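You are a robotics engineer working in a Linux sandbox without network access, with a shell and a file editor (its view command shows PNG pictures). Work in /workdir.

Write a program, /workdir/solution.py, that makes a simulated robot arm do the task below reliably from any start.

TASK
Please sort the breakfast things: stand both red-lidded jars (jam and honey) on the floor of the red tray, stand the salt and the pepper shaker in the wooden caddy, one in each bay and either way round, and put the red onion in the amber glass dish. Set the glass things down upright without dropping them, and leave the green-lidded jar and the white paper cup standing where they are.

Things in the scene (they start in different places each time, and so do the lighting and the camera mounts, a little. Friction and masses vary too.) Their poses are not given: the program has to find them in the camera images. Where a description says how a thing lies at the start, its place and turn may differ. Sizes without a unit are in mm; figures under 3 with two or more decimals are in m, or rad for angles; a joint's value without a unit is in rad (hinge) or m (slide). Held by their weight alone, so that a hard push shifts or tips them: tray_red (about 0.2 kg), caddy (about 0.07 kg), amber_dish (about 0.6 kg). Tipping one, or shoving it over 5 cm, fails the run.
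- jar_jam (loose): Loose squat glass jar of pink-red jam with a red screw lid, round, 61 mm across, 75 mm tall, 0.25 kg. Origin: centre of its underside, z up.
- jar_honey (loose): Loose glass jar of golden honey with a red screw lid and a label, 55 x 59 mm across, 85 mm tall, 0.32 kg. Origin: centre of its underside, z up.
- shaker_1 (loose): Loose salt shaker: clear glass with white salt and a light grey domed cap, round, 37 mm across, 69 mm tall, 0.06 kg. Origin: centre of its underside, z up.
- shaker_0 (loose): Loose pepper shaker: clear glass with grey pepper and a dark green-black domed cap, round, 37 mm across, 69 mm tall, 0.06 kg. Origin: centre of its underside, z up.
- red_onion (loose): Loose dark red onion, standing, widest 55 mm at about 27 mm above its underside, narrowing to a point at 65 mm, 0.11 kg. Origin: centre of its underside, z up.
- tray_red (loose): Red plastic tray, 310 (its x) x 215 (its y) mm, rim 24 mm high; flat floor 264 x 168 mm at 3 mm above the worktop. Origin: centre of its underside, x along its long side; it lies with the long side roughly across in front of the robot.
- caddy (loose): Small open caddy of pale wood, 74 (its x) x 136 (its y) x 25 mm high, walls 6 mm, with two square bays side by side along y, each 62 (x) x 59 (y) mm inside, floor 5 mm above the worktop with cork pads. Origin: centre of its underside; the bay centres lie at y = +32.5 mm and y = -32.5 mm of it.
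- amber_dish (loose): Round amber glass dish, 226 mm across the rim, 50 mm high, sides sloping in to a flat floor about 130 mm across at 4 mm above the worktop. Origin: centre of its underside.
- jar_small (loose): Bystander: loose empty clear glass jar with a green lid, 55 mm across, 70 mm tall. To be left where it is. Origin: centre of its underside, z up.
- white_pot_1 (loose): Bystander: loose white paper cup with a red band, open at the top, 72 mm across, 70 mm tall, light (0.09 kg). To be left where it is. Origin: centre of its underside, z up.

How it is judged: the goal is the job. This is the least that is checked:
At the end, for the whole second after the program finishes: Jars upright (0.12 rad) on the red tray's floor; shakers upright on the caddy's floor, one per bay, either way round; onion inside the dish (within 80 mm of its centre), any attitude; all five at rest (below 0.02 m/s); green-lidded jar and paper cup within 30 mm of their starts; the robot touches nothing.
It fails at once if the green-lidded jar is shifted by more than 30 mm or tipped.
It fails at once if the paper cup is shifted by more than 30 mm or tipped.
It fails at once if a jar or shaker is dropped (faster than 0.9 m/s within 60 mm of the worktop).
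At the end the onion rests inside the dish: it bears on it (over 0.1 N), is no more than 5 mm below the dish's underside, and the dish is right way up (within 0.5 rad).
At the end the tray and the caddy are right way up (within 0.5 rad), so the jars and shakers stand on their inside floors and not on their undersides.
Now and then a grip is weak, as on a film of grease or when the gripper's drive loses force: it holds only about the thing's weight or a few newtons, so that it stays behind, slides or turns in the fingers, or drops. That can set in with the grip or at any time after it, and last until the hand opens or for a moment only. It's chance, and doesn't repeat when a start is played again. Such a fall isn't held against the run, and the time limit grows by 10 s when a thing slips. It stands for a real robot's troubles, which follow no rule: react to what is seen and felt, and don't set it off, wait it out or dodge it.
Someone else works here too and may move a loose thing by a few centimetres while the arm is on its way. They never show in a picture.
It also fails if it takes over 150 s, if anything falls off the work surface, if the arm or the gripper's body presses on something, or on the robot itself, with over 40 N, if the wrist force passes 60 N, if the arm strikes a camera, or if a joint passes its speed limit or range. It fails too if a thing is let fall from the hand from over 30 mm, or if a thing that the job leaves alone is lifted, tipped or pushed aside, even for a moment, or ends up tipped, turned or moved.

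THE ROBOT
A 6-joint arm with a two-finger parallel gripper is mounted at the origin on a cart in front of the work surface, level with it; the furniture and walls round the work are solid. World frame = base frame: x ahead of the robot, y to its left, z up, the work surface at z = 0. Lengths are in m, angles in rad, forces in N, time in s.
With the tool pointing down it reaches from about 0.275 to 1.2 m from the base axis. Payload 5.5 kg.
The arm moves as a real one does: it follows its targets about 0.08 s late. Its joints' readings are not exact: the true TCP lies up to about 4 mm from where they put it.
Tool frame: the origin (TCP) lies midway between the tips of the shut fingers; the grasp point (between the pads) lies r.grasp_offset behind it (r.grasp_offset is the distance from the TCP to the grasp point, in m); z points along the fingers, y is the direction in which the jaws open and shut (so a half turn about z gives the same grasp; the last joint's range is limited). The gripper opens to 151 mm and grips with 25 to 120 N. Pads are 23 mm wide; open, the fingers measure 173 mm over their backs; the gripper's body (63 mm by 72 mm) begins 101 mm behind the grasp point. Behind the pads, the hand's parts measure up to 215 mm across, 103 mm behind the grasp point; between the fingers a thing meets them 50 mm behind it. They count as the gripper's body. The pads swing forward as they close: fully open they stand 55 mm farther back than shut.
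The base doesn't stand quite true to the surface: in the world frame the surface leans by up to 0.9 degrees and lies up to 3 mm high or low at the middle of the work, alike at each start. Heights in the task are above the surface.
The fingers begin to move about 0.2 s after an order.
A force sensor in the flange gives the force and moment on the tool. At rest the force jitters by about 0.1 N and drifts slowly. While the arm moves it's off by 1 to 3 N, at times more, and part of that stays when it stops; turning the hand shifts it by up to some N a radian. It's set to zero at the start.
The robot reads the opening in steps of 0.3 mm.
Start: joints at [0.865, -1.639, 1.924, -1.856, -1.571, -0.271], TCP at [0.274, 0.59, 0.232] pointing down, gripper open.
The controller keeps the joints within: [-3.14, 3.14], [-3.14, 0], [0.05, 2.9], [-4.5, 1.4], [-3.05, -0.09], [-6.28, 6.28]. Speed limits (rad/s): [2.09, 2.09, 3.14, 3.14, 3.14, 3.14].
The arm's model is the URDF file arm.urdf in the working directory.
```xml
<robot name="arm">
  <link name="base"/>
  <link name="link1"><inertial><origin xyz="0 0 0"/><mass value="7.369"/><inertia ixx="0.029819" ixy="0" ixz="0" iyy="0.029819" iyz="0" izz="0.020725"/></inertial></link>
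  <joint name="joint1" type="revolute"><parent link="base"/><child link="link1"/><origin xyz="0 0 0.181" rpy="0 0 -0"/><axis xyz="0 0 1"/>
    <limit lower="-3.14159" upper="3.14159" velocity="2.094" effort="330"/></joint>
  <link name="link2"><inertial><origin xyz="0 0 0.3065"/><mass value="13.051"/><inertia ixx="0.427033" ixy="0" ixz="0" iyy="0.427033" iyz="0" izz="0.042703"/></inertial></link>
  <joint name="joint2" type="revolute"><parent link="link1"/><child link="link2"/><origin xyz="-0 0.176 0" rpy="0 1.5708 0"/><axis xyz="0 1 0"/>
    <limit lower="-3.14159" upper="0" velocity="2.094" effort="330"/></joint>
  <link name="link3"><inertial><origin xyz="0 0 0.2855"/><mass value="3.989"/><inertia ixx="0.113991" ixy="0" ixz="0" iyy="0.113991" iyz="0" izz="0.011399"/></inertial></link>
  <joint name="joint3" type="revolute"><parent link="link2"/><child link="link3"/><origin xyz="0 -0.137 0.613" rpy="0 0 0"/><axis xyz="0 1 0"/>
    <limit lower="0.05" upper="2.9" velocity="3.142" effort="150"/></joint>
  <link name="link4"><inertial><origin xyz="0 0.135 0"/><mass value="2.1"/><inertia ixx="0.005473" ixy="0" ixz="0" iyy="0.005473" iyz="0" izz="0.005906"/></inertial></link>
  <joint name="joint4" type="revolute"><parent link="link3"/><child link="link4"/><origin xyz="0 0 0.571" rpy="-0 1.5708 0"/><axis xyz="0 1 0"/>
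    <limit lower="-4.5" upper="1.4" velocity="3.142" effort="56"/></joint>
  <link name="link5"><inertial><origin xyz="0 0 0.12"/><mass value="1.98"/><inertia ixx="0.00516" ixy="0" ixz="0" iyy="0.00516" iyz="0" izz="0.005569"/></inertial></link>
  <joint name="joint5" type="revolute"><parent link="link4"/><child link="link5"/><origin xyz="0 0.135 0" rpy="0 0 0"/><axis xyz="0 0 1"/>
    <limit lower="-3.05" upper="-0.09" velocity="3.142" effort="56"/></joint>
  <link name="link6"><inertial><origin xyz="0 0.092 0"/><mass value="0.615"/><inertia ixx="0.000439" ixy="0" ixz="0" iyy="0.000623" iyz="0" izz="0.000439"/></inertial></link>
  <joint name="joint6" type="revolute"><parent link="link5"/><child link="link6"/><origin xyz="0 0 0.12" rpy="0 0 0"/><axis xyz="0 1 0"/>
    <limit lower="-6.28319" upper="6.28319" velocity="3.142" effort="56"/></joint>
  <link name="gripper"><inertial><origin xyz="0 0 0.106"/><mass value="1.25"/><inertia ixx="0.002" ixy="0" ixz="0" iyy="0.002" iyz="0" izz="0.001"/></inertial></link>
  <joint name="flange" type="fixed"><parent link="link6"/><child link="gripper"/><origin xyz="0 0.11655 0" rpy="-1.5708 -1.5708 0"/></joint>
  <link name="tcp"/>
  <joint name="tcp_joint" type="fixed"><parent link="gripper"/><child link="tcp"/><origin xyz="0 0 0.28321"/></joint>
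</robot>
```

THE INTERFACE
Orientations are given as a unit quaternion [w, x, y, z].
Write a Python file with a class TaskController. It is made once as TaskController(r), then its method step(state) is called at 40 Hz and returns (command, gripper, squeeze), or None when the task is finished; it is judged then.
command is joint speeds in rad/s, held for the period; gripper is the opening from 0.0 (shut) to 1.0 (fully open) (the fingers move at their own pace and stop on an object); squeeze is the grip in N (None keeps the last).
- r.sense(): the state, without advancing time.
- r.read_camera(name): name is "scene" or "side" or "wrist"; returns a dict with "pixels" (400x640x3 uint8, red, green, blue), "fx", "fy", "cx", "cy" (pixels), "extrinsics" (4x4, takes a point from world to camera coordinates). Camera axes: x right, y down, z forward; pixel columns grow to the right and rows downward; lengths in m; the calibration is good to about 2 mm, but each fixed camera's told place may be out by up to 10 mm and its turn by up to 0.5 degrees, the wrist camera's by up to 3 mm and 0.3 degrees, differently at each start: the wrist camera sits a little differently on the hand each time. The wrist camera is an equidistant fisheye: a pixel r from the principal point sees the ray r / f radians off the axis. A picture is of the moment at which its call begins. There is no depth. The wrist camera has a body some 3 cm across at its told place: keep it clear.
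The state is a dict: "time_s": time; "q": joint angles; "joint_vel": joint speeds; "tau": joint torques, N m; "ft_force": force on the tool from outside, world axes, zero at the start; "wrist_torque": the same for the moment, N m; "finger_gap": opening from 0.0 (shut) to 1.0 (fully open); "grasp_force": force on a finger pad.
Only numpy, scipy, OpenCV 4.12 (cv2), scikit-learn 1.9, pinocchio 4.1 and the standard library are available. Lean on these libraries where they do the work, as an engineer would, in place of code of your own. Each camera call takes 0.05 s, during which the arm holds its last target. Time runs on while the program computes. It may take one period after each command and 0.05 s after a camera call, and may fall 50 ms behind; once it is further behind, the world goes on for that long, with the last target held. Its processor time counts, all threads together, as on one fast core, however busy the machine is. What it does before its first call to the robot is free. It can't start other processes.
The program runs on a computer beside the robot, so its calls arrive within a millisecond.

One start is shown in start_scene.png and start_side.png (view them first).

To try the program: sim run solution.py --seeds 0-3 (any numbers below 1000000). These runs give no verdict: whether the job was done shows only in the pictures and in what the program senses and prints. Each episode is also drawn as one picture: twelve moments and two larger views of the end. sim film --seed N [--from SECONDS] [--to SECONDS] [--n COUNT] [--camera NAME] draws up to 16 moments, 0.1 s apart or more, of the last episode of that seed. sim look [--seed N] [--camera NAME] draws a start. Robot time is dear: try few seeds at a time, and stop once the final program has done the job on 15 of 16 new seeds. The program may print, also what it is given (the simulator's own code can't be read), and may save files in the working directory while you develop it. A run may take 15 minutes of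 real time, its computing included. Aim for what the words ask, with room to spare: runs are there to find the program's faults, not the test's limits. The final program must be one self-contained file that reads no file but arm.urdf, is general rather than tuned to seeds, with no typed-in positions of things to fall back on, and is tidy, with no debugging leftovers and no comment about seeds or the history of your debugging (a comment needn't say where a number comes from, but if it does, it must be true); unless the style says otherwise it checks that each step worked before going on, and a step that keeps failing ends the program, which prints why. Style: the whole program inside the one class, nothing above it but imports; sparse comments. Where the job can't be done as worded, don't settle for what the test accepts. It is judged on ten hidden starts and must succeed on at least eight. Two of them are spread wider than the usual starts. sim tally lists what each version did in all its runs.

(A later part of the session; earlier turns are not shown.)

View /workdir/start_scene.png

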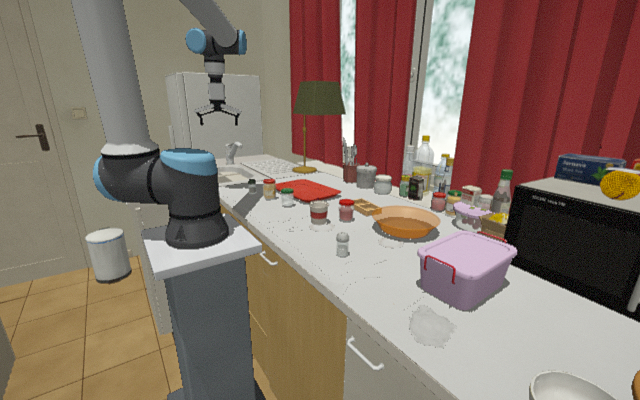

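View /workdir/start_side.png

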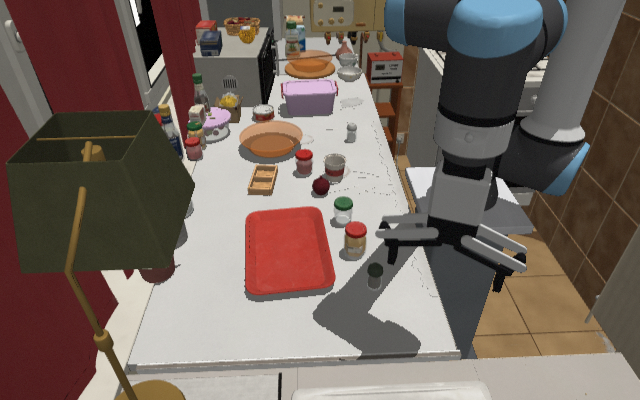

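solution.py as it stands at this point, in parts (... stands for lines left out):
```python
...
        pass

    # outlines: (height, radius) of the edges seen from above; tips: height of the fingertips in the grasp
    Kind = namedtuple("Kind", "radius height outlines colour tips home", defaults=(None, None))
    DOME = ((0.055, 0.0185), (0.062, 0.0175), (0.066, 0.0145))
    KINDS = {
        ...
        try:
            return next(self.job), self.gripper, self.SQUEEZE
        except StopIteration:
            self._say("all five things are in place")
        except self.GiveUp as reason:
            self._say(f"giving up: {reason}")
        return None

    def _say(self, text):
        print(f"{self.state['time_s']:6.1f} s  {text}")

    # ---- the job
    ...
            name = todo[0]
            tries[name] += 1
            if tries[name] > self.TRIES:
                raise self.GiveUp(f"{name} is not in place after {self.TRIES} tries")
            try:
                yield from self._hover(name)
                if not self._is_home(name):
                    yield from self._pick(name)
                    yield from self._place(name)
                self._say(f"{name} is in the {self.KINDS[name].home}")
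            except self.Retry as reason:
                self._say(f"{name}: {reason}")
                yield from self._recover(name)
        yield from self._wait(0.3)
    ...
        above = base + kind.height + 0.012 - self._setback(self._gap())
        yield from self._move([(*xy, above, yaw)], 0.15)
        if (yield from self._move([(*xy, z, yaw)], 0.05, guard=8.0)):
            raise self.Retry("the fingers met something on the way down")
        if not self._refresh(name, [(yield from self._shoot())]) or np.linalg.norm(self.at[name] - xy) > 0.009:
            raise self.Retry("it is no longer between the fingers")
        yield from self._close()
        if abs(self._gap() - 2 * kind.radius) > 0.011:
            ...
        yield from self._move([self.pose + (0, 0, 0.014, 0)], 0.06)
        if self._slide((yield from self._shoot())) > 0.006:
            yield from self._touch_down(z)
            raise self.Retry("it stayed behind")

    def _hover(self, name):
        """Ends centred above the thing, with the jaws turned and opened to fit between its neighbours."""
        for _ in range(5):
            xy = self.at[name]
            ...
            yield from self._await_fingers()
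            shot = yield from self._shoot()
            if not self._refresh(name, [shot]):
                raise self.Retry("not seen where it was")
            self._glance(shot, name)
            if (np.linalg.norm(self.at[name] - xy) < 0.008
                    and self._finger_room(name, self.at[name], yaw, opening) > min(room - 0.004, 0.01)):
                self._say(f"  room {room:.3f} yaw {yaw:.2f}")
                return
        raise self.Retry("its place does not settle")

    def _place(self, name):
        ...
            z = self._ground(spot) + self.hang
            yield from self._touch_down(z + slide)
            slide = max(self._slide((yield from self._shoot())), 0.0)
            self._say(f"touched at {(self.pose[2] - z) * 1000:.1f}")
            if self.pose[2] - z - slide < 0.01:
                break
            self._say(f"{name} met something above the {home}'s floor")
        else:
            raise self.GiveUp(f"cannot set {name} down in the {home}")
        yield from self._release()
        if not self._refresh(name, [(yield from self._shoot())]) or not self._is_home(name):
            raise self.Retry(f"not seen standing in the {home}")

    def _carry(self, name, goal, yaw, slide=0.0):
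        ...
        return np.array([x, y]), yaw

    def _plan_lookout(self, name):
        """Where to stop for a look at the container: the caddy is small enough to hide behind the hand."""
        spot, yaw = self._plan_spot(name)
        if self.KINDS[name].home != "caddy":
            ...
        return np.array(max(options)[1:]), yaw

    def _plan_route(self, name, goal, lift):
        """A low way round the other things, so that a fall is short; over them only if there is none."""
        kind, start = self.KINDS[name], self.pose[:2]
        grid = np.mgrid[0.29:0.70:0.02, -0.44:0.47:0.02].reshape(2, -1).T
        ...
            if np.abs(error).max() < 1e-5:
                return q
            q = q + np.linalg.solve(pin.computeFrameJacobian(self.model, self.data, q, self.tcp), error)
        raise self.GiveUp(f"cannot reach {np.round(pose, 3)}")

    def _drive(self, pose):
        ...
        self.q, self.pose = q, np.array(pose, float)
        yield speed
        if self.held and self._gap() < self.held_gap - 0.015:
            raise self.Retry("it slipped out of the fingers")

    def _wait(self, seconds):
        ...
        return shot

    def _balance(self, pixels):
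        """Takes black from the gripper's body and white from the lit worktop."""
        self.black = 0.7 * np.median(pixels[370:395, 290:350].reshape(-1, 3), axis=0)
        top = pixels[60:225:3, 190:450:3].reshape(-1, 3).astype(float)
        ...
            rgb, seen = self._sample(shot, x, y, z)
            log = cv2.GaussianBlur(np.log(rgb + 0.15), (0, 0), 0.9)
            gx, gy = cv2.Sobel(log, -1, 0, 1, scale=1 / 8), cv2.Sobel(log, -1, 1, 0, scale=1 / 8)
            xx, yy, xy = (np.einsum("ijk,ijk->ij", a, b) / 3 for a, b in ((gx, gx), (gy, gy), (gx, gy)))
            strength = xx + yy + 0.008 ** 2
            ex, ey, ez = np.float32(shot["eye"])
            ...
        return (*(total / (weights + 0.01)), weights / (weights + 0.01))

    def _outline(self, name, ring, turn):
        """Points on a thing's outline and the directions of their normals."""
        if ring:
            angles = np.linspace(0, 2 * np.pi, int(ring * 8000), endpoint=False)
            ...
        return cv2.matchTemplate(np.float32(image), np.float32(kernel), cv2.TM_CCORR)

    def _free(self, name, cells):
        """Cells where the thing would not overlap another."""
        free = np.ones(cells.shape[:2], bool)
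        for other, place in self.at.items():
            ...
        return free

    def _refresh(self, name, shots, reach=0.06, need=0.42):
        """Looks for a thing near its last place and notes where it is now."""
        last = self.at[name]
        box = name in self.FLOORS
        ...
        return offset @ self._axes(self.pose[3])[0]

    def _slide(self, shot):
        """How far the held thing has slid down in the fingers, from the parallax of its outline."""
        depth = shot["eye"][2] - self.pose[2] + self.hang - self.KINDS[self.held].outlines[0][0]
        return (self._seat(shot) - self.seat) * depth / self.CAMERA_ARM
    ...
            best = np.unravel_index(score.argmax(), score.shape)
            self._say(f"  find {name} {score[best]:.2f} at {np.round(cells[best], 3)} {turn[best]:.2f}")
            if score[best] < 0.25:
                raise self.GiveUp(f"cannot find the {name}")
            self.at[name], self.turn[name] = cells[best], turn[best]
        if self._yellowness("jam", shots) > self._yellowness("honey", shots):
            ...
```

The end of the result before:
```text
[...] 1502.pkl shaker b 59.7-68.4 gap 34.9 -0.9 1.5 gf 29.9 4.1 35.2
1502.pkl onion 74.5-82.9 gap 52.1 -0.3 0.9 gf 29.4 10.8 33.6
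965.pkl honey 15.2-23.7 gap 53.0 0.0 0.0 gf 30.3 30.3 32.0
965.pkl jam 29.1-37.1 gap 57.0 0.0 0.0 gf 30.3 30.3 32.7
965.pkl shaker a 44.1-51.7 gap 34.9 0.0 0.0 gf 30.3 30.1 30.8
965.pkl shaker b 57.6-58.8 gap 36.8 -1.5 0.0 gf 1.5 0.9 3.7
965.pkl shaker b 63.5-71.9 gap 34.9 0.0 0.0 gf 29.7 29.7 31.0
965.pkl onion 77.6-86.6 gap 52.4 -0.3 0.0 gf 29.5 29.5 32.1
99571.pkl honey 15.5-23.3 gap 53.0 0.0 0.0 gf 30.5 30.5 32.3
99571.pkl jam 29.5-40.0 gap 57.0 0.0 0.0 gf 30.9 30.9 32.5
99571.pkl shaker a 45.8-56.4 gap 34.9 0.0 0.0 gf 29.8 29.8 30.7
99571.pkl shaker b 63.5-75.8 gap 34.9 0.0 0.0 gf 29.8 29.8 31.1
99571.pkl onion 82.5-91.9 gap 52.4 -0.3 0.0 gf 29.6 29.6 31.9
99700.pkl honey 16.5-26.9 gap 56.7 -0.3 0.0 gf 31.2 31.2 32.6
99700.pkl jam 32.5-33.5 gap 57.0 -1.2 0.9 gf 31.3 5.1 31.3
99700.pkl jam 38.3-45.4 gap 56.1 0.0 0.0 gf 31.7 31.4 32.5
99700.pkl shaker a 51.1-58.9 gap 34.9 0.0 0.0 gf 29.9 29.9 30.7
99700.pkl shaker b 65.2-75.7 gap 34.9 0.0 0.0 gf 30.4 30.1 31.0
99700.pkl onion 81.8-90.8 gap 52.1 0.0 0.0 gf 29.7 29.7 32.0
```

```bash
cd /workdir; cat > dev/src.py <<'E'
from collections import Counter, namedtuple

import cv2
import numpy as np
import pinocchio as pin


class TaskController:
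    """Sorts the breakfast things by wrist camera, finger readings and wrist force.

    A pose is (x, y, z, yaw) of the TCP with the tool pointing down; yaw points towards the camera.
    The job is a generator that yields one joint speed command per period.
    """

    class Retry(Exception):
        pass

    class GiveUp(Exception):
        pass

    # outlines: (height, radius) of the edges seen from above; tips: height of the fingertips in the grasp
    Kind = namedtuple("Kind", "radius height outlines colour tips home", defaults=(None, None))
    DOME = ((0.055, 0.0185), (0.062, 0.0175), (0.066, 0.0145))
    KINDS = {
        "tray": Kind(0.085, 0.024, ((0.023, None),), "red"),
        "dish": Kind(0.113, 0.050, ((0.050, 0.112),), "amber"),
        "caddy": Kind(0.035, 0.025, ((0.025, None),), "amber"),
        "honey": Kind(0.0295, 0.085, ((0.084, 0.0277),), "red", 0.043, "tray"),
        "jam": Kind(0.0305, 0.075, ((0.074, 0.028),), "red", 0.036, "tray"),
        "green jar": Kind(0.0275, 0.070, ((0.069, 0.0265),), "green"),
        "onion": Kind(0.0275, 0.065, ((0.029, 0.0278),), "red", 0.012, "dish"),
        "cup": Kind(0.036, 0.070, ((0.069, 0.034),), "plain"),
        "shaker a": Kind(0.0185, 0.069, DOME, "plain", 0.034, "caddy"),
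        "shaker b": Kind(0.0185, 0.069, DOME, "plain", 0.034, "caddy"),
    }
    ORDER = ("honey", "jam", "shaker a", "shaker b", "onion")
    FLOORS = {"tray": 0.003, "caddy": 0.005, "dish": 0.004}
    HALF_SIZES = {"tray": (0.155, 0.1075), "caddy": (0.037, 0.068)}
    BAY = 0.0325

    DT = 0.025
    SPEED_LIMITS = np.array([2.09, 2.09, 3.14, 3.14, 3.14, 3.14])
    OPENING = 0.151
    FINGER_LINK = 0.0793
    SQUEEZE = 30.0
    RELEASE_SLACK = 0.02
    CAMERA_ARM = 0.095
    HOVER = 0.115
    TRIES = 5

    WORKTOP = (0.002, 0.015)  # z = a + b y, measured by touching it
    AREA = (np.array([0.22, -0.53]), np.array([0.80, 0.56]))
    LAMP_CORNER = np.array([0.695, 0.38])  # the shade overhangs everything beyond this corner
    FRONT_VIEWS = [(0.34, y, 0.25, 0.0) for y in (0.36, 0.12, -0.12, -0.36)]
    BACK_VIEWS = [(0.55, y, 0.28, 0.0) for y in (-0.32, -0.01, 0.30)]

    def __init__(self, r):
        cv2.setNumThreads(1)
        self.r = r
        self.model = pin.buildModelFromUrdf("arm.urdf")
        self.data = self.model.createData()
        self.tcp = self.model.getFrameId("tcp")
        self.state = self.q = self.pose = self.stride = None
        self.gripper = 1.0
        self.held = self.held_gap = self.hang = self.seat = None
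        self.carrying = self.slipped = False
        self.black = self.white = None
        self.at, self.turn, self.ruled_out = {}, {}, []
        self.tries = Counter()
        self.job = self._run()

    def step(self, state):
        self.state = state
        try:
            return next(self.job), self.gripper, self.SQUEEZE
        except StopIteration:
            self._say("all five things are in place")
        except self.GiveUp as reason:
            self._say(f"giving up: {reason}")
        return None

    def _say(self, text):
        print(f"{self.state['time_s']:6.1f} s  {text}")

    # ---- the job

    def _run(self):
        self.q = np.array(self.state["q"], float)
        self.pose = self._fk(self.q)
        yield from self._survey()
        for name in self.ORDER:
            yield from self._put_away(name)
        shots = yield from self._tour(self.BACK_VIEWS)
        for box in self.FLOORS:
            self._refresh(box, shots)
        for name in self.ORDER:
            if not (self._refresh(name, shots, 0.03) and self._is_home(name)):
                self._say(f"taking a closer look at {name}")
                yield from self._put_away(name)

    def _tour(self, views):
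        self.gripper = 1.0
        shots = []
        for view in min(views, views[::-1], key=lambda v: abs(v[0][1] - self.pose[1])):
            yield from self._move([view], 0.45)
            shots.append((yield from self._shoot()))
        return shots

    def _survey(self):
        shots = yield from self._tour(self.FRONT_VIEWS)
        shots += yield from self._tour(self.BACK_VIEWS)
        self._find_all(shots)

    def _put_away(self, name):
        while self.tries[name] < self.TRIES:
            self.tries[name] += 1
            try:
                yield from self._hover(name)
                if not self._is_home(name):
                    yield from self._pick(name)
                    yield from self._place(name)
                self._say(f"{name} is in the {self.KINDS[name].home}")
                return
            except self.Retry as reason:
                self._say(f"{name}: {reason}")
                yield from self._recover(name)
        raise self.GiveUp(f"{name} is not in place after {self.TRIES} tries")

    def _hover(self, name):
        """Ends centred above the thing, with the jaws turned and opened to fit between its neighbours."""
        for _ in range(5):
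            xy = self.at[name]
            yaw, opening = self._plan_grasp(name)
            room = self._finger_room(name, xy, yaw, opening)
            self.gripper = opening / self.OPENING
            yield from self._move([(*xy, self._worktop(xy) + self.HOVER, yaw)], 0.35)
            yield from self._await_fingers()
            shot = yield from self._shoot()
            if not self._refresh(name, [shot]):
                raise self.Retry("not seen where it was")
            self._glance(shot, name)
            if (np.linalg.norm(self.at[name] - xy) < 0.008
                    and self._finger_room(name, self.at[name], yaw, opening) > min(room - 0.004, 0.01)):
                self._say(f"  room {room:.3f} yaw {yaw:.2f}")  # DEBUG
                return
        raise self.Retry("its place does not settle")

    def _pick(self, name):
        kind = self.KINDS[name]
        xy, yaw = self.at[name], self.pose[3]
        base = self._ground(xy)
        z = base + kind.tips - self._setback(2 * kind.radius)
        above = base + kind.height + 0.012 - self._setback(self._gap())
        yield from self._move([(*xy, above, yaw)], 0.15)
        if (yield from self._move([(*xy, z, yaw)], 0.05, guard=6.0)):
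            raise self.Retry("the fingers met something on the way down")
        if not self._refresh(name, [(yield from self._shoot(0.15))]) or np.linalg.norm(self.at[name] - xy) > 0.009:
            raise self.Retry("it is no longer between the fingers")
        yield from self._close()
        if abs(self._gap() - 2 * kind.radius) > 0.012 or self.state["grasp_force"] < 0.75 * self.SQUEEZE:
            raise self.Retry(f"poor grip: {self._gap() * 1000:.0f} mm, {self.state['grasp_force']:.0f} N")
        self.held, self.held_gap, self.hang = name, self._gap(), z - base
        self.seat = self._seat((yield from self._shoot(0.0)))
        self.carrying, self.slipped = True, False
        yield from self._move([self.pose + (0, 0, 0.014, 0)], 0.06)
        if self._slide((yield from self._shoot(0.15))) > 0.007:
            raise self.Retry("it stayed behind")

    def _place(self, name):
        home = self.KINDS[name].home
        for _ in range(3):
            yield from self._carry(name, *self._plan_lookout(name))
            shot = yield from self._shoot()
            self._refresh(home, [shot])
            spot, yaw = self._plan_spot(name)
            yield from self._carry(name, spot - self.seat @ self._axes(yaw), yaw, self._slide(shot))
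            z = self._ground(spot) + self.hang
            yield from self._touch_down(z)
            self._say(f"  touched at {(self.pose[2] - z) * 1000:.1f}")  # DEBUG
            early = self.pose[2] - z
            if self._dropped() or early < 0.008 or early - self._slide((yield from self._shoot())) < 0.008:
                break
            self._say(f"{name} met something above the {home}'s floor")
        else:
            raise self.GiveUp(f"cannot set {name} down in the {home}")
        yield from self._release()
        if not (self._refresh(name, [(yield from self._shoot())]) and self._is_home(name)):
            raise self.Retry(f"not seen standing in the {home}")

    def _carry(self, name, goal, yaw, slide=0.0):
        route, lift = self._plan_route(name, goal)
        along = np.r_[0, np.cumsum(np.linalg.norm(np.diff(route, axis=0), axis=1) + 1e-6)]
        yaws = np.interp(along, [0, along[-1]], [self.pose[3], yaw])
        poses = [(*p, self._worktop(p) + lift + self.hang + max(slide, 0.0), a) for p, a in zip(route, yaws)]
        if abs(poses[0][2] - self.pose[2]) > 0.006:
            yield from self._move(poses[:1], 0.12)
        yield from self._move(poses[1:], 0.22)

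    def _touch_down(self, z):
        """Lowers the held thing until it bears on something, slowest near the expected TCP height z."""
        self.carrying = False
        for above, speed in ((0.004, 0.02), (-0.004, 0.006)):
            if z + above < self.pose[2]:
                if (yield from self._move([(*self.pose[:2], z + above, self.pose[3])], speed, guard=3.0)):
                    return

    def _release(self):
        if self.held:
            self.at[self.held] = self.pose[:2].copy()
            self.gripper = (self.held_gap + self.RELEASE_SLACK) / self.OPENING
            self.held = None
        yield from self._await_fingers()
        x, y, z, yaw = self.pose
        yield from self._move([(x, y, max(z, self._worktop((x, y)) + self.HOVER), yaw)], 0.15)

    def _recover(self, name):
        """Stops, sets down whatever is still held, and finds the thing again."""
        self.carrying = False
        for share in np.outer((0.75, 0.5, 0.25), self.stride):
            yield from self._drive(self.pose + share)
        if self.held and not self._dropped():
            yield from self._touch_down(self._ground(self.pose[:2]) + self.hang)
        self.gripper = max(self.gripper, (2 * self.KINDS[name].radius + self.RELEASE_SLACK) / self.OPENING)
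        yield from self._release()
        if not self._refresh(name, [(yield from self._shoot())], 0.08):
            self.ruled_out.append(self.at.pop(name))
            yield from self._survey()

    # ---- geometry and planning

    def _worktop(self, xy):
        return self.WORKTOP[0] + self.WORKTOP[1] * xy[1]

    def _ground(self, xy):
        return self._worktop(xy) + sum(z for box, z in self.FLOORS.items() if self._rim_distance(box, xy) < 0)

    def _setback(self, gap):
        return self.FINGER_LINK - np.sqrt(self.FINGER_LINK ** 2 - gap ** 2 / 4)

    @staticmethod
    def _axes(yaw):
        return np.array([[np.cos(yaw), np.sin(yaw)], [-np.sin(yaw), np.cos(yaw)]])

    def _local(self, box, xy):
        return (xy - self.at[box]) @ self._axes(self.turn[box]).T

    def _rim_distance(self, box, xy):
        """Distance from a container's rim, negative inside."""
        local = np.abs(self._local(box, xy))
        if box == "dish":
            return np.linalg.norm(local, axis=-1) - self.KINDS[box].radius
        beyond = local - self.HALF_SIZES[box]
        return np.linalg.norm(np.maximum(beyond, 0), axis=-1) + np.minimum(beyond.max(axis=-1), 0)

    def _is_home(self, name):
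        home = self.KINDS[name].home
        if home == "caddy":
            u, v = np.abs(self._local(home, self.at[name]))
            return u < 0.018 and abs(v - self.BAY) < 0.017
        return self._rim_distance(home, self.at[name]) < -0.056

    def _level_below(self, name, xy):
        """Whether the thing would stand wholly on the worktop or wholly on the tray's floor."""
        margin = self.KINDS[name].radius + 0.006
        outside = np.all([self._rim_distance(box, xy) > margin for box in self.FLOORS], axis=0)
        return outside | (self._rim_distance("tray", xy) < -0.024 - margin)

    def _neighbours(self, name):
        return [(self.at[n], k.radius, k.height) for n, k in self.KINDS.items() if n not in (name, *self.HALF_SIZES)]

    def _finger_room(self, name, xy, yaw, opening):
        """Least distance from the open fingers, or the thing between them, to anything else."""
        kind = self.KINDS[name]
        obstacles = self._neighbours(name) + [(np.array([xy[0], self.AREA[0][1] - 0.02]), 0.0, 0.15)]
        if self._rim_distance("dish", xy) < 0:
            obstacles = [o for o in obstacles if o[0] is not self.at["dish"]]
        for box, half in self.HALF_SIZES.items():
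            if self._rim_distance(box, xy) > 0:
                edge = np.clip(self._local(box, xy), np.negative(half), half)
                obstacles.append((self.at[box] + edge @ self._axes(self.turn[box]), 0.0, self.KINDS[box].height))
        room = 1.0
        for centre, radius, height in obstacles:
            offset = np.abs(self._axes(yaw) @ (centre - xy))
            for rise, half in ((0.0, (0.012, opening / 2 + 0.012)), (0.025, (0.02, opening / 2 + 0.033))):
                if height + 0.005 > kind.tips + rise:
                    room = min(room, np.linalg.norm(np.maximum(offset - half, 0)) - radius)
        return room

    def _body_room(self, name, xy):
        return min(np.linalg.norm(c - xy) - r for c, r, h in self._neighbours(name) if h > 0.05) - self.KINDS[name].radius

    def _lamp_room(self, xy, yaw):
        camera = xy + self.CAMERA_ARM * self._axes(yaw)[0]
        return min(np.linalg.norm(np.maximum(self.LAMP_CORNER - p, 0)) - r for p, r in ((xy, 0.06), (camera, 0.025)))

    def _plan_grasp(self, name):
        xy = self.at[name]
        outward = np.arctan2(xy[1], xy[0])
        options = []
        for slack in (0.03, 0.02):
            opening = 2 * self.KINDS[name].radius + slack
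            for yaw in outward + np.radians(np.arange(-100, 101, 5)):
                merit = (min(self._finger_room(name, xy, yaw, opening), 0.025) + 0.3 * slack
                         + min(self._lamp_room(xy, yaw), 0.02) - 0.002 * abs(yaw - self.pose[3]))
                options.append((merit, yaw, opening))
        return max(options)[1:]

    def _plan_spot(self, name):
        kind = self.KINDS[name]
        box = kind.home
        places, yaws = [(0, 0)], np.radians(np.arange(-90, 91, 15))
        if box == "tray":
            places = [(u, v) for u in (-0.07, -0.035, 0, 0.035, 0.07) for v in (-0.025, 0, 0.025)]
        if box == "caddy":
            places, yaws = [(0, -self.BAY), (0, self.BAY)], self.turn[box] + np.pi * np.arange(-2.5, 3)
        options = []
        for place in places:
            xy = self.at[box] + np.array(place) @ self._axes(self.turn[box])
            spot_merit = 20 * min(self._body_room(name, xy), 0.02) - 0.03 * np.linalg.norm(xy - self.pose[:2])
            if box == "tray":
                spot_merit += 0.1 * (min(abs(place[0]), 0.06) - abs(place[1]))
            for yaw in yaws[np.abs(yaws) < 2.8]:
                merit = (2 * min(self._finger_room(name, xy, yaw, 2 * kind.radius + self.RELEASE_SLACK), 0.02)
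                         + 2 * min(self._lamp_room(xy, yaw), 0.04) - 0.002 * abs(yaw - self.pose[3]))
                options.append((spot_merit + merit, *xy, yaw))
        _, x, y, yaw = max(options)
        return np.array([x, y]), yaw

    def _plan_lookout(self, name):
        """Where to stop for a look at the container: the caddy is small enough to hide behind the hand."""
        spot, yaw = self._plan_spot(name)
        if self.KINDS[name].home != "caddy":
            return spot, yaw
        options = []
        for offset in [(0.1, 0)] + [(u, s * v) for u, v in ((0.09, 0.07), (0.04, 0.13), (0.08, 0.15)) for s in (-1, 1)]:
            xy = self.at["caddy"] - np.array(offset) @ self._axes(yaw)
            outlying = np.maximum(np.abs(xy) - (0.7, 0.46), 0).sum()
            merit = (10 * min(self._body_room(name, xy), 0.035) + 30 * min(self._lamp_room(xy, yaw), 0.02)
                     - 30 * outlying + 0.15 * self._level_below(name, xy)
                     - np.linalg.norm(xy - self.pose[:2]) - np.linalg.norm(xy - spot))
            options.append((merit, *xy))
        return np.array(max(options)[1:]), yaw

    def _plan_route(self, name, goal):
        """A low way round the other things, so that a fall is short; over them only if there is none."""
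        kind, start = self.KINDS[name], self.pose[:2]
        lift = max(0.045, self.KINDS[kind.home].height + 0.02)
        grid = np.mgrid[0.29:0.70:0.02, -0.44:0.47:0.02].reshape(2, -1).T
        vias = np.r_[[(start + goal) / 2], grid[np.any(grid < self.LAMP_CORNER - 0.1, axis=1)]]
        s = np.linspace(0, 1, 30)[:, None, None]
        points = np.r_[start + s * (vias - start), vias + s * (goal - vias)]
        strides = np.linalg.norm(np.diff(points, axis=0), axis=2)
        cost = (strides * np.where(self._level_below(name, points[1:]), 1, 3)).sum(axis=0)
        cost[1:] += 0.08
        for centre, radius, height in self._neighbours(name):
            ends = min(np.linalg.norm(centre - start), np.linalg.norm(centre - goal))
            if height + 0.015 < lift and ends < radius + kind.radius + 0.01:
                continue
            touching = radius + kind.radius + (0.014 if height + 0.008 > lift + kind.tips else 0.0)
            wanted = np.clip(ends - 0.002, touching + 0.006, touching + 0.022)
            cost[np.linalg.norm(points - centre, axis=2).min(axis=0) < wanted] = np.inf
        if np.isinf(cost.min()):
            self._say("  high route")  # DEBUG
            return np.array([start, goal]), 0.105
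        return np.array([start, vias[cost.argmin()], goal] if cost.argmin() else [start, goal]), lift

    # ---- motion

    def _fk(self, q):
        pin.framesForwardKinematics(self.model, self.data, np.asarray(q))
        tool = self.data.oMf[self.tcp]
        return np.r_[tool.translation, np.arctan2(tool.rotation[1, 0], tool.rotation[0, 0])]

    def _ik(self, pose, q):
        c, s = np.cos(pose[3]), np.sin(pose[3])
        goal = pin.SE3(np.array([[c, s, 0], [s, -c, 0], [0, 0, -1.0]]), np.array(pose[:3]))
        for _ in range(20):
            pin.framesForwardKinematics(self.model, self.data, q)
            error = pin.log6(self.data.oMf[self.tcp].actInv(goal)).vector
            if np.abs(error).max() < 1e-5:
                return q
            q = q + np.linalg.solve(pin.computeFrameJacobian(self.model, self.data, q, self.tcp), error)
        raise self.GiveUp(f"cannot reach {np.round(pose, 3)}")

    def _drive(self, pose):
        q = self._ik(pose, self.q)
        speed = (q - self.q) / self.DT
        self.q, self.pose, self.stride = q, np.array(pose, float), pose - self.pose
        yield speed
        if self.carrying:
            self._watch_grip()

    def _watch_grip(self):
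        """Breaks off a carry when the grip gives, as soon as there is a place to set the thing down."""
        if self._dropped():
            raise self.Retry("it slipped out of the fingers")
        self.slipped |= self.state["grasp_force"] < 0.75 * self.SQUEEZE or abs(self._gap() - self.held_gap) > 0.001
        if self.slipped:
            stop = self.pose + 1.5 * self.stride
            room = self._finger_room(self.held, stop[:2], stop[3], self.held_gap + self.RELEASE_SLACK)
            if self._level_below(self.held, stop[:2]) and min(room, self._body_room(self.held, stop[:2])) > 0.005:
                raise self.Retry("the grip gave")

    def _wait(self, seconds):
        for _ in range(round(seconds / self.DT)):
            yield from self._drive(self.pose)

    def _move(self, poses, speed, guard=None):
        """Runs through the poses. With a guard, stops and returns True once the upward force grows by that much."""
        for goal in np.array(poses, float):
            start = self.pose
            joints = [self.q]
            for knot in np.linspace(start, goal, 13)[1:]:
                joints.append(self._ik(knot, joints[-1]))
            seconds = max(np.linalg.norm((goal - start)[:3]) / speed, abs(goal[3] - start[3]) / 1.5,
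                          12 * (np.abs(np.diff(joints, axis=0)) / (0.6 * self.SPEED_LIMITS)).max())
            if seconds < 0.002:
                continue
            steps = np.convolve(np.ones(int(np.ceil(seconds / self.DT))), np.hanning(6 if guard else 18)[1:-1])
            forces = []
            for share in np.cumsum(steps) / steps.sum():
                forces.append(self.state["ft_force"][2])
                yield from self._drive(start + share * (goal - start))
                if guard and (self.state["ft_force"][2] - np.median(forces[-20:]) > guard or self._dropped()):
                    yield from self._drive(np.r_[self.pose[:2], self._fk(self.state["q"])[2] + 0.0005, self.pose[3]])
                    yield from self._wait(self.DT)
                    return True
        return False

    def _gap(self):
        return self.state["finger_gap"] * self.OPENING

    def _dropped(self):
        return self.held is not None and self._gap() < self.held_gap - 0.012

    def _await_fingers(self):
        for _ in range(120):
            if abs(self.state["finger_gap"] - self.gripper) < 0.01:
                return
            yield from self._wait(self.DT)
        raise self.GiveUp("the fingers do not reach their opening")

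    def _close(self):
        self.gripper = 0.0
        yield from self._wait(0.35)
        for _ in range(20):
            before = self._gap()
            yield from self._wait(0.15)
            if abs(self._gap() - before) < 0.0005:
                return

    # ---- vision

    def _shoot(self, settle=0.25):
        yield from self._wait(settle)
        shot = dict(self.r.read_camera("wrist"), gap=self._gap(), held=self.held)
        shot["extrinsics"] = np.array(shot["extrinsics"])
        shot["eye"] = np.linalg.inv(shot["extrinsics"])[:3, 3]
        if self.white is None:
            self._balance(shot["pixels"])
        return shot

    def _balance(self, pixels):
        """Takes black from the gripper's body and white from the lit worktop."""
        self.black = 0.7 * np.median(pixels[370:395, 290:350].reshape(-1, 3), axis=0)
        top = pixels[60:225:3, 230:500:3].reshape(-1, 3).astype(float)
        top = top[np.ptp(top, axis=1) <= np.percentile(np.ptp(top, axis=1), 85)]
        self.white = np.median(top[top.sum(axis=1) >= np.percentile(top.sum(axis=1), 70)], axis=0) - self.black

    def _sample(self, shot, x, y, z):
        """Balanced colours at world points, and whether each is in the frame and clear of the hand."""
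        px, py, pz = (a * x + b * y + c * z + d for a, b, c, d in shot["extrinsics"][:3].astype(np.float32))
        off_axis = np.hypot(px, py) + 1e-9
        scale = np.arctan2(off_axis, pz) / off_axis
        u = np.float32(shot["cx"] + shot["fx"] * scale * px)
        v = np.float32(shot["cy"] + shot["fy"] * scale * py)
        raw = cv2.remap(shot["pixels"], u, v, cv2.INTER_LINEAR, borderMode=cv2.BORDER_REPLICATE)
        rgb = np.maximum(raw - np.float32(self.black), 0) / np.float32(self.white)
        side = np.abs(u - shot["cx"])
        if shot["held"]:
            hidden = ((v > 196) & (side < 45 + 800 * shot["gap"])) | (np.hypot(side, v - 200) < 15 + 600 * shot["gap"])
        else:
            hidden = v > (228 if shot["gap"] > 0.14 else 310)
        return rgb, (u > 1) & (u < 638) & (v > 1) & (v < 398) & ~hidden

    @staticmethod
    def _tint(rgb, colour):
        def ramp(value, zero, one):
            return np.clip((value - zero) / (one - zero), 0, 1)

        r, g, b = np.moveaxis(rgb + 0.02, -1, 0)
        red = (r - g) / (r + g)
        yellow = (g - b) / (g + b) - 0.5 * red
        if colour == "red":
            return ramp(red, 0.06, 0.16) * ramp(yellow, 0.05, -0.05)
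        if colour == "amber":
            return ramp(red, 0.04, 0.1) * ramp(yellow, -0.04, 0.04)
        if colour == "green":
            return ramp(red, -0.03, -0.1)
        return ramp(red, 0.2, 0.1)

    def _project(self, shots, colour, x, y, level):
        """Edge directions (as doubled angles), tint and cover, merged over the shots on a level plane."""
        z = np.float32(self._worktop((x, y)) + level)
        total, weights = np.zeros((3, *x.shape), np.float32), np.zeros(x.shape, np.float32)
        for shot in shots:
            rgb, seen = self._sample(shot, x, y, z)
            log = cv2.GaussianBlur(np.log(rgb + 0.15), (0, 0), 0.9)
            gx, gy = cv2.Sobel(log, -1, 0, 1, scale=1 / 8), cv2.Sobel(log, -1, 1, 0, scale=1 / 8)
            xx, yy, xy = (np.einsum("ijk,ijk->ij", a, b) / 3 for a, b in ((gx, gx), (gy, gy), (gx, gy)))
            strength = xx + yy + 0.008 ** 2
            weight = np.float32(seen)
            if len(shots) > 1:
                ex, ey, ez = np.float32(shot["eye"])
                weight *= np.exp(-((x - ex) ** 2 + (y - ey) ** 2) / (0.6 * ez) ** 2)
            total += weight * np.array([(xx - yy) / strength, 2 * xy / strength, self._tint(rgb, colour)])
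            weights += weight
        return (*(total / (weights + 0.01)), weights / (weights + 0.01))

    def _outline(self, name, ring, turn):
        """Points on a thing's outline and the directions of their normals."""
        if ring:
            angles = np.linspace(0, 2 * np.pi, int(ring * 8000), endpoint=False)
            return ring * np.c_[np.cos(angles), np.sin(angles)], angles
        # (axis of the normal, distance from the centre, half length) of each pair of straight edges
        edges = [(0, 0.155, 0.075), (1, 0.1075, 0.125)] if name == "tray" else [
            (0, 0.037, 0.068), (1, 0.068, 0.037), (0, 0.031, 0.062), (1, 0.062, 0.031), (1, 0.003, 0.031)]
        points, normals = [], []
        for axis, distance, half in edges:
            along = np.arange(-half, half, 0.001)
            for sign in (-1, 1):
                points.append(np.roll(np.c_[np.full_like(along, sign * distance), along], axis, axis=1))
                normals.append(np.full_like(along, axis * np.pi / 2 + turn))
        return np.vstack(points) @ self._axes(turn), np.hstack(normals)

    def _match(self, name, shots, low, high, cell, turns=(0.0,), lift=0.0):
        """How well the thing's outline and colour fit at each cell: cell centres, scores and best turns."""
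        kind = self.KINDS[name]
        pad = int(np.linalg.norm(self._outline(name, kind.outlines[0][1], 0)[0], axis=1).max() / cell) + 4
        x, y = np.meshgrid(*(np.arange(a - pad * cell, b + pad * cell, cell, dtype=np.float32)
                             for a, b in zip(low, high)), indexing="ij")
        least_seen = 0.6 if name in self.FLOORS else 0.8
        fits = np.zeros((len(turns), x.shape[0] - 2 * pad, x.shape[1] - 2 * pad), np.float32)
        for level, ring in kind.outlines:
            cos2, sin2, tint, cover = self._project(shots, kind.colour, x, y, level + lift)
            for fit, turn in zip(fits, turns):
                points, normals = self._outline(name, ring, turn)
                kernels = np.zeros((4, 2 * pad + 1, 2 * pad + 1), np.float32)
                for kernel, values in zip(kernels, (np.cos(2 * normals), np.sin(2 * normals), 1.0)):
                    np.add.at(kernel, tuple(np.round(points / cell + pad).astype(int).T), values / len(points))
                    kernel[:] = cv2.GaussianBlur(kernel, (0, 0), 0.7)
                cv2.fillConvexPoly(kernels[3], cv2.convexHull(np.int32(0.9 * points[:, ::-1] / cell + pad + 0.5)), 1)
                straight, diagonal, seen, inside = map(self._correlate, (cos2, sin2, cover, tint), kernels)
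                tinted = np.minimum(1.25 * inside / self._correlate(cover + 0.02, kernels[3]), 1)
                fit += tinted * (straight + diagonal) / np.maximum(seen, least_seen) / len(kind.outlines)
        cells = np.dstack([x, y])[pad:-pad, pad:-pad].astype(float)
        return cells, fits.max(axis=0), np.array(turns)[fits.argmax(axis=0)]

    @staticmethod
    def _correlate(image, kernel):
        return cv2.matchTemplate(np.float32(image), kernel, cv2.TM_CCORR)

    def _free(self, name, cells):
        """Cells where the thing would not overlap another."""
        free = np.ones(cells.shape[:2], bool)
        for other, place in self.at.items():
            if other != name and (other in self.FLOORS) == (name in self.FLOORS):
                reach = self.KINDS[name].radius + self.KINDS[other].radius - 0.006
                free &= np.linalg.norm(cells - place, axis=2) > reach
        return free

    def _refresh(self, name, shots, reach=0.06, need=0.42):
        """Looks for a thing near its last place and notes where it is now."""
        last = self.at[name]
        turns = self.turn[name] + np.radians(np.arange(-16, 17, 2)) if name in self.HALF_SIZES else (0.0,)
        cell, lift = (0.002, 0.0) if name in self.FLOORS else (0.001, self._ground(last) - self._worktop(last))
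        cells, score, turn = self._match(name, shots, last - reach, last + reach, cell, turns, lift)
        score *= self._free(name, cells)
        best = np.unravel_index(np.argmax(score - 1.5 * np.linalg.norm(cells - last, axis=2)), score.shape)
        if need == 0.42 or (need > .5 and score[best] > need and np.linalg.norm(cells[best] - last) > .01): self._say(f"  see {name} {len(shots)} {need} {score[best]:.2f} moved {np.round((cells[best] - last) * 1000)}")  # DEBUG
        if score[best] < need:
            return False
        self.at[name], self.turn[name] = cells[best], turn[best]
        return True

    def _glance(self, shot, name):
        """Follows any other small thing in plain view that someone has moved."""
        for other, last in list(self.at.items()):
            if other not in (name, *self.FLOORS) and np.linalg.norm(last - shot["eye"][:2]) < 0.28:
                if self._refresh(other, [shot], 0.05, 0.6) and np.linalg.norm(self.at[other] - last) < 0.012:
                    self.at[other] = last

    def _seat(self, shot):
        """Where the held thing's outline seems to lie, in the tool's x and y."""
        xy = self.pose[:2]
        lift = self.pose[2] - self.hang - self._worktop(xy)
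        cells, score, _ = self._match(self.held, [dict(shot, held=None)], xy - 0.025, xy + 0.025, 0.001, lift=lift)
        peak = np.maximum(score - 0.9 * score.max(), 0) + 1e-12
        return self._axes(self.pose[3]) @ (np.tensordot(peak, cells, 2) / peak.sum() - xy)

    def _slide(self, shot):
        """How far the held thing has slid down in the fingers, from the parallax of its outline."""
        depth = shot["eye"][2] - self.pose[2] + self.hang - self.KINDS[self.held].outlines[0][0]
        return (self._seat(shot) - self.seat)[0] * depth / self.CAMERA_ARM

    def _find_all(self, shots):
        """Confirms the things already known and searches the whole area for the rest."""
        first = not self.at
        for name in list(self.at):
            if not self._refresh(name, shots, need=0.4) and not (name in self.ORDER and self._is_home(name)):
                del self.at[name]
        missing = [name for name in self.KINDS if name not in self.at]
        maps = {}
        for name in missing:
            kind = self.KINDS[name]
            if kind not in maps:
                turns = np.radians(np.arange(-90, 90, 5)) if name in self.HALF_SIZES else (0.0,)
                maps[kind] = self._match(name, shots, *self.AREA, 0.003 if name in self.FLOORS else 0.002, turns)
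            cells, score, turn = maps[kind]
            score = score * self._free(name, cells)
            if first and name not in self.FLOORS:
                score *= np.all([self._rim_distance(box, cells) > 0.005 for box in self.FLOORS], axis=0)
            if kind.outlines is self.DOME:  # faint, so a doubtful place needs the stronger match
                doubtful = [cells[..., 0] > 0.66] + [np.linalg.norm(cells - p, axis=2) < 0.02 for p in self.ruled_out]
                score *= np.where(np.any(doubtful, axis=0), 0.7, 1.0)
            best = np.unravel_index(score.argmax(), score.shape)
            self._say(f"  find {name} {score[best]:.2f} / {score[np.linalg.norm(cells - cells[best], axis=2) > .06].max():.2f} at {np.round(cells[best], 3)} {turn[best]:.2f}")  # DEBUG
            if score[best] < 0.25:
                raise self.GiveUp(f"cannot find the {name}")
            self.at[name], self.turn[name] = cells[best], turn[best]
        if {"jam", "honey"} <= set(missing) and self._yellowness("jam", shots) > self._yellowness("honey", shots):
            self.at["jam"], self.at["honey"] = self.at["honey"], self.at["jam"]
        for name in missing:
            self._refresh(name, shots, 0.012, 0.25)

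    def _yellowness(self, name, shots):
        """Colour of the side of a jar, from the shots that see it aslant."""
        xy, values = self.at[name], []
        for shot in shots:
            dx, dy = shot["eye"][:2] - xy
            if 0.15 < np.hypot(dx, dy) < 0.5:
                angle, z = np.meshgrid(np.arctan2(dy, dx) + np.linspace(-0.6, 0.6, 7), np.linspace(0.01, 0.04, 7))
                rgb, seen = self._sample(shot, xy[0] + 0.027 * np.cos(angle), xy[1] + 0.027 * np.sin(angle),
                                         z + self._worktop(xy))
                values += list(((rgb[..., 1] - rgb[..., 2]) / (rgb.sum(axis=2) + 0.05))[seen])
        self._say(f"  yellow {np.mean(values):.3f}")  # DEBUG
        return np.mean(values) if values else 0.0
E
cat > dev/build.sh <<'E'
grep -v "# DEBUG" dev/src.py > solution.py; cat dev/src.py dev/tail.py > dev/t.py
E
cat > dev/brief.py <<'E'
import sys,re
line=''
for l in open(sys.argv[1]):
    l=l.rstrip();m=re.match(r'\s+([\d.]+) s    (.*)',l)
    if m: line+=re.sub(r'\s+',' ',m[2]).replace(' 0.42 ',' ').replace('moved ','').replace('. ',' ').replace('.]',']')+' | '
    else:
        if line:print('        ',line);line=''
        print(l.replace("peaks (forces smoothed over 0.04 s; joint_speed as a share of its limit)",''))
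E
sh dev/build.sh; mv dev/log_* dev/old; sim run dev/t.py --seeds 25-28 > dev/out.txt; python3 dev/brief.py dev/out.txt
```

```text
seed 25: ran (92.96 s, 2.66 s of it while the program computed)
  : {'wrist_N': 10.41, 'joint_speed': 0.59}
  printed:
         find tray 0.95 / 0.55 at [ 0.589 -0.317] -1.57 | find dish 0.89 / 0.24 at [ 0.625 -0.011] 0.00 | find caddy 0.71 / 0.26 at [0.61 0.229] 0.44 | find honey 0.90 / 0.87 at [0.362 0.374] 0.00 | find jam 0.81 / 0.37 at [ 0.418 -0.05 ] 0.00 | find green jar 0.86 / 0.13 at [0.452 0.068] 0.00 | find onion 0.94 / 0.09 at [ 0.362 -0.328] 0.00 | find cup 0.77 / 0.51 at [0.408 0.194] 0.00 | find shaker a 0.69 / 0.53 at [ 0.352 -0.244] 0.00 | find shaker b 0.53 / 0.38 at [ 0.49 -0.088] 0.00 | yellow 0.041 | yellow 0.004 | see honey 1 0.95 [2 0] | room 0.028 yaw -0.90 | see honey 1 0.94 [-0 0] | see tray 1 0.95 [2 2] | touched at 1.0 | see honey 1 0.66 [-0 1] | 
      24.1 s  honey is in the tray
         see jam 1 0.96 [ 1 -1] | room 0.103 yaw -0.76 | see jam 1 0.92 [0 1] | high route | see tray 1 0.91 [0 0] | touched at 1.1 | see jam 1 0.78 [-2 2] | 
      41.2 s  jam is in the tray
         see shaker a 1 0.79 [3 1] | room 0.027 yaw -0.96 | see shaker a 1 0.79 [ 1 -0] | see caddy 1 0.76 [2 0] | touched at 0.9 | see shaker a 1 0.74 [ 1 -1] | 
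      56.0 s  shaker a is in the caddy
         see shaker b 1 0.72 [-2 1] | room 0.025 yaw 0.17 | see shaker b 1 0.64 [1 0] | high route | see caddy 1 0.76 [0 0] | touched at 1.2 | see shaker b 1 0.76 [ 3 -3] | 
      71.4 s  shaker b is in the caddy
         see onion 1 0.98 [3 1] | room 0.066 yaw -1.18 | see onion 1 0.92 [-0 1] | see dish 1 0.84 [0 0] | touched at 1.0 | see onion 1 0.98 [ 0 -0] | 
      87.1 s  onion is in the dish
         see tray 3 0.97 [-2 -2] | see caddy 3 0.52 [-2 0] | see dish 3 0.92 [0 0] | see honey 3 0.59 [-2 1] | see jam 3 0.70 [-1 -1] | see shaker a 3 0.69 [-3 0] | see shaker b 3 0.73 [-2 -1] | see onion 3 0.86 [-2 -1] | 
      91.3 s  all five things are in place
    log dev/log_195.pkl
seed 26: ran (95.02 s, 2.55 s of it while the program computed)
  : {'wrist_N': 12.77, 'joint_speed': 0.56}
  printed:
         find tray 0.98 / 0.53 at [0.643 0.076] -1.57 | find dish 0.91 / 0.17 at [ 0.592 -0.323] 0.00 | find caddy 0.67 / 0.22 at [0.565 0.331] -0.17 | find honey 0.88 / 0.88 at [0.356 0.29 ] 0.00 | find jam 0.78 / 0.50 at [ 0.51 -0.134] 0.00 | find green jar 0.89 / 0.13 at [0.468 0.002] 0.00 | find onion 0.94 / 0.11 at [ 0.362 -0.372] 0.00 | find cup 0.77 / 0.57 at [0.42 0.106] 0.00 | find shaker a 0.80 / 0.67 at [ 0.368 -0.26 ] 0.00 | find shaker b 0.67 / 0.34 at [0.428 0.242] 0.00 | yellow 0.031 | yellow -0.000 | see honey 1 0.96 [ 3 -1] | room 0.034 yaw 0.01 | see honey 1 0.95 [1 0] | see tray 1 0.93 [ 2 -0] | touched at 1.1 | see honey 1 0.78 [-2 -1] | 
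      23.2 s  honey is in the tray
         see jam 1 0.95 [ 1 -1] | room 0.038 yaw -0.01 | see jam 1 0.92 [-2 1] | see tray 1 0.95 [ 0 -0] | touched at 4.4 | see jam 1 0.82 [-1 -1] | 
      36.8 s  jam is in the tray
         see shaker a 1 0.77 [ 2 -2] | room 0.028 yaw 0.61 | see shaker a 1 0.73 [ 2 -0] | 
      41.7 s  shaker a: poor grip: 37 mm, 2 N
         see shaker a 1 0.73 [-1 -1] | see shaker a 1 0.78 [-0 -0] | room 0.027 yaw 0.61 | see shaker a 1 0.75 [ 1 -0] | 
      46.7 s  shaker a: poor grip: 36 mm, 9 N
         see shaker a 1 0.73 [-0 -1] | see shaker a 1 0.75 [-0 -0] | room 0.026 yaw 0.61 | see shaker a 1 0.73 [ 1 -0] | see caddy 1 0.77 [4 2] | touched at 1.1 | see shaker a 1 0.67 [ 0 -0] | 
      62.2 s  shaker a is in the caddy
         see shaker b 1 0.68 [ 3 -5] | room 0.062 yaw 1.39 | see shaker b 1 0.59 [1 4] | see caddy 1 0.73 [ 0 -2] | touched at 1.0 | see shaker b 1 0.67 [-0 3] | 
      74.0 s  shaker b is in the caddy
         see onion 1 0.98 [ 4 -2] | room 0.062 yaw 0.94 | see onion 1 0.93 [-0 -1] | see dish 1 0.86 [ 4 -2] | touched at 1.3 | see onion 1 0.99 [-1 -1] | 
      89.2 s  onion is in the dish
         see tray 3 0.98 [ 0 -0] | see caddy 3 0.54 [-2 4] | see dish 3 0.91 [-4 2] | see honey 3 0.49 [-2 2] | see jam 3 0.78 [-1 -1] | see shaker a 3 0.74 [-3 2] | see shaker b 3 0.79 [-3 -0] | see onion 3 0.93 [-4 3] | 
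      93.3 s  all five things are in place
    log dev/log_208.pkl
seed 27: ran (85.38 s, 2.55 s of it while the program computed)
  : {'wrist_N': 10.83, 'joint_speed': 0.56}; upsets: ['jar_jam was moved 32 mm at 17.2 s']
  printed:
         find tray 0.96 / 0.54 at [0.571 0.337] -1.57 | find dish 0.96 / 0.22 at [ 0.646 -0.005] 0.00 | find caddy 0.75 / 0.23 at [ 0.628 -0.275] -0.35 | find honey 0.84 / 0.75 at [0.314 0.376] 0.00 | find jam 0.91 / 0.34 at [0.492 0.086] 0.00 | find green jar 0.91 / 0.12 at [0.392 0.118] 0.00 | find onion 0.95 / 0.07 at [0.394 0.284] 0.00 | find cup 0.76 / 0.48 at [ 0.49 -0.078] 0.00 | find shaker a 0.80 / 0.72 at [ 0.414 -0.118] 0.00 | find shaker b 0.72 / 0.43 at [ 0.396 -0.402] 0.00 | yellow 0.006 | yellow 0.028 | see honey 1 0.89 [1 1] | room 0.034 yaw 0.00 | see honey 1 0.85 [0 1] | see tray 1 0.96 [0 2] | touched at 0.8 | see honey 1 0.82 [ 0 -5] | 
      23.8 s  honey is in the tray
         see jam 1 0.93 [-24 20] | see jam 1 0.93 [0 0] | room 0.028 yaw -0.04 | see jam 1 0.89 [0 1] | high route | see tray 1 0.99 [-2 2] | touched at 1.6 | see jam 1 0.74 [ 0 -4] | 
      38.0 s  jam is in the tray
         see shaker a 1 0.71 [1 0] | room 0.026 yaw 0.16 | see shaker a 1 0.65 [2 2] | see caddy 1 0.79 [2 6] | touched at 1.2 | see shaker a 1 0.73 [ 3 -1] | 
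      51.0 s  shaker a is in the caddy
         see shaker b 1 0.70 [6 4] | room 0.103 yaw 0.95 | see shaker b 1 0.61 [-0 -0] | see caddy 1 0.76 [ 0 -2] | touched at 0.7 | see shaker b 1 0.77 [4 0] | 
      63.5 s  shaker b is in the caddy
         see onion 1 0.97 [3 4] | room 0.028 yaw 0.89 | see onion 1 0.91 [-1 0] | see dish 1 0.88 [4 4] | touched at 1.1 | see onion 1 0.98 [ 2 -3] | 
      79.5 s  onion is in the dish
         see tray 3 0.98 [ 2 -4] | see caddy 3 0.60 [-2 -4] | see dish 3 0.95 [-4 -4] | see honey 3 0.59 [4 0] | see jam 3 0.82 [-1 -2] | see shaker a 3 0.81 [-5 -5] | see shaker b 3 0.76 [-6 -6] | see onion 3 0.86 [-3 -2] | 
      83.7 s  all five things are in place
    log dev/log_1533.pkl
seed 28: ran (89.23 s, 2.66 s of it while the program computed)
  : {'wrist_N': 18.05, 'joint_speed': 0.56}
  printed:
         find tray 0.99 / 0.60 at [0.613 0.019] 1.48 | find dish 0.96 / 0.25 at [ 0.598 -0.314] 0.00 | find caddy 0.71 / 0.23 at [0.568 0.355] 0.26 | find honey 0.88 / 0.86 at [ 0.424 -0.042] 0.00 | find jam 0.94 / 0.18 at [0.412 0.38 ] 0.00 | find green jar 0.85 / 0.10 at [0.454 0.04 ] 0.00 | find onion 0.95 / 0.09 at [0.462 0.222] 0.00 | find cup 0.69 / 0.52 at [ 0.298 -0.292] 0.00 | find shaker a 0.81 / 0.73 at [0.416 0.146] 0.00 | find shaker b 0.73 / 0.32 at [ 0.41 -0.312] 0.00 | yellow 0.008 | yellow 0.054 | see honey 1 0.93 [3 2] | room 0.027 yaw 0.69 | see honey 1 0.92 [-0 0] | see tray 1 0.92 [2 2] | touched at 0.9 | see honey 1 0.77 [-1 -1] | 
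      23.2 s  honey is in the tray
         see jam 1 0.93 [2 3] | room 0.060 yaw 0.75 | see jam 1 0.90 [0 1] | see tray 1 0.85 [ 0 -0] | touched at 0.5 | see jam 1 0.83 [-0 -1] | 
      37.0 s  jam is in the tray
         see shaker a 1 0.80 [-0 4] | room 0.026 yaw 1.03 | see shaker a 1 0.70 [-1 1] | see caddy 1 0.78 [2 6] | touched at 1.2 | see shaker a 1 0.76 [-0 -0] | 
      49.4 s  shaker a is in the caddy
         see shaker b 1 0.67 [1 2] | room 0.029 yaw 0.57 | see shaker b 1 0.57 [-0 2] | see caddy 1 0.76 [-4 -2] | touched at 1.3 | see shaker b 1 0.82 [-0 1] | 
      67.2 s  shaker b is in the caddy
         see onion 1 0.98 [-1 3] | room 0.045 yaw 1.93 | see onion 1 0.92 [-0 0] | see dish 1 0.87 [0 4] | touched at 1.5 | see onion 1 0.99 [-0 1] | 
      83.1 s  onion is in the dish
         see tray 3 0.99 [-2 -2] | see caddy 3 0.55 [ 4 -2] | see dish 3 0.95 [ 0 -2] | see honey 3 0.59 [-0 -4] | see jam 3 0.78 [-1 -3] | see shaker a 3 0.74 [ 2 -5] | see shaker b 3 0.75 [ 2 -7] | see onion 3 0.92 [-0 -2] | 
      87.6 s  all five things are in place
    log dev/log_99157.pkl
seed 25 drawn, picture: /workdir/pics/film_15_25.png
seed 26 drawn, picture: /workdir/pics/film_15_26.png
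seed 27 drawn, picture: /workdir/pics/film_15_27.png
seed 28 drawn, picture: /workdir/pics/film_15_28.png
4 run
```

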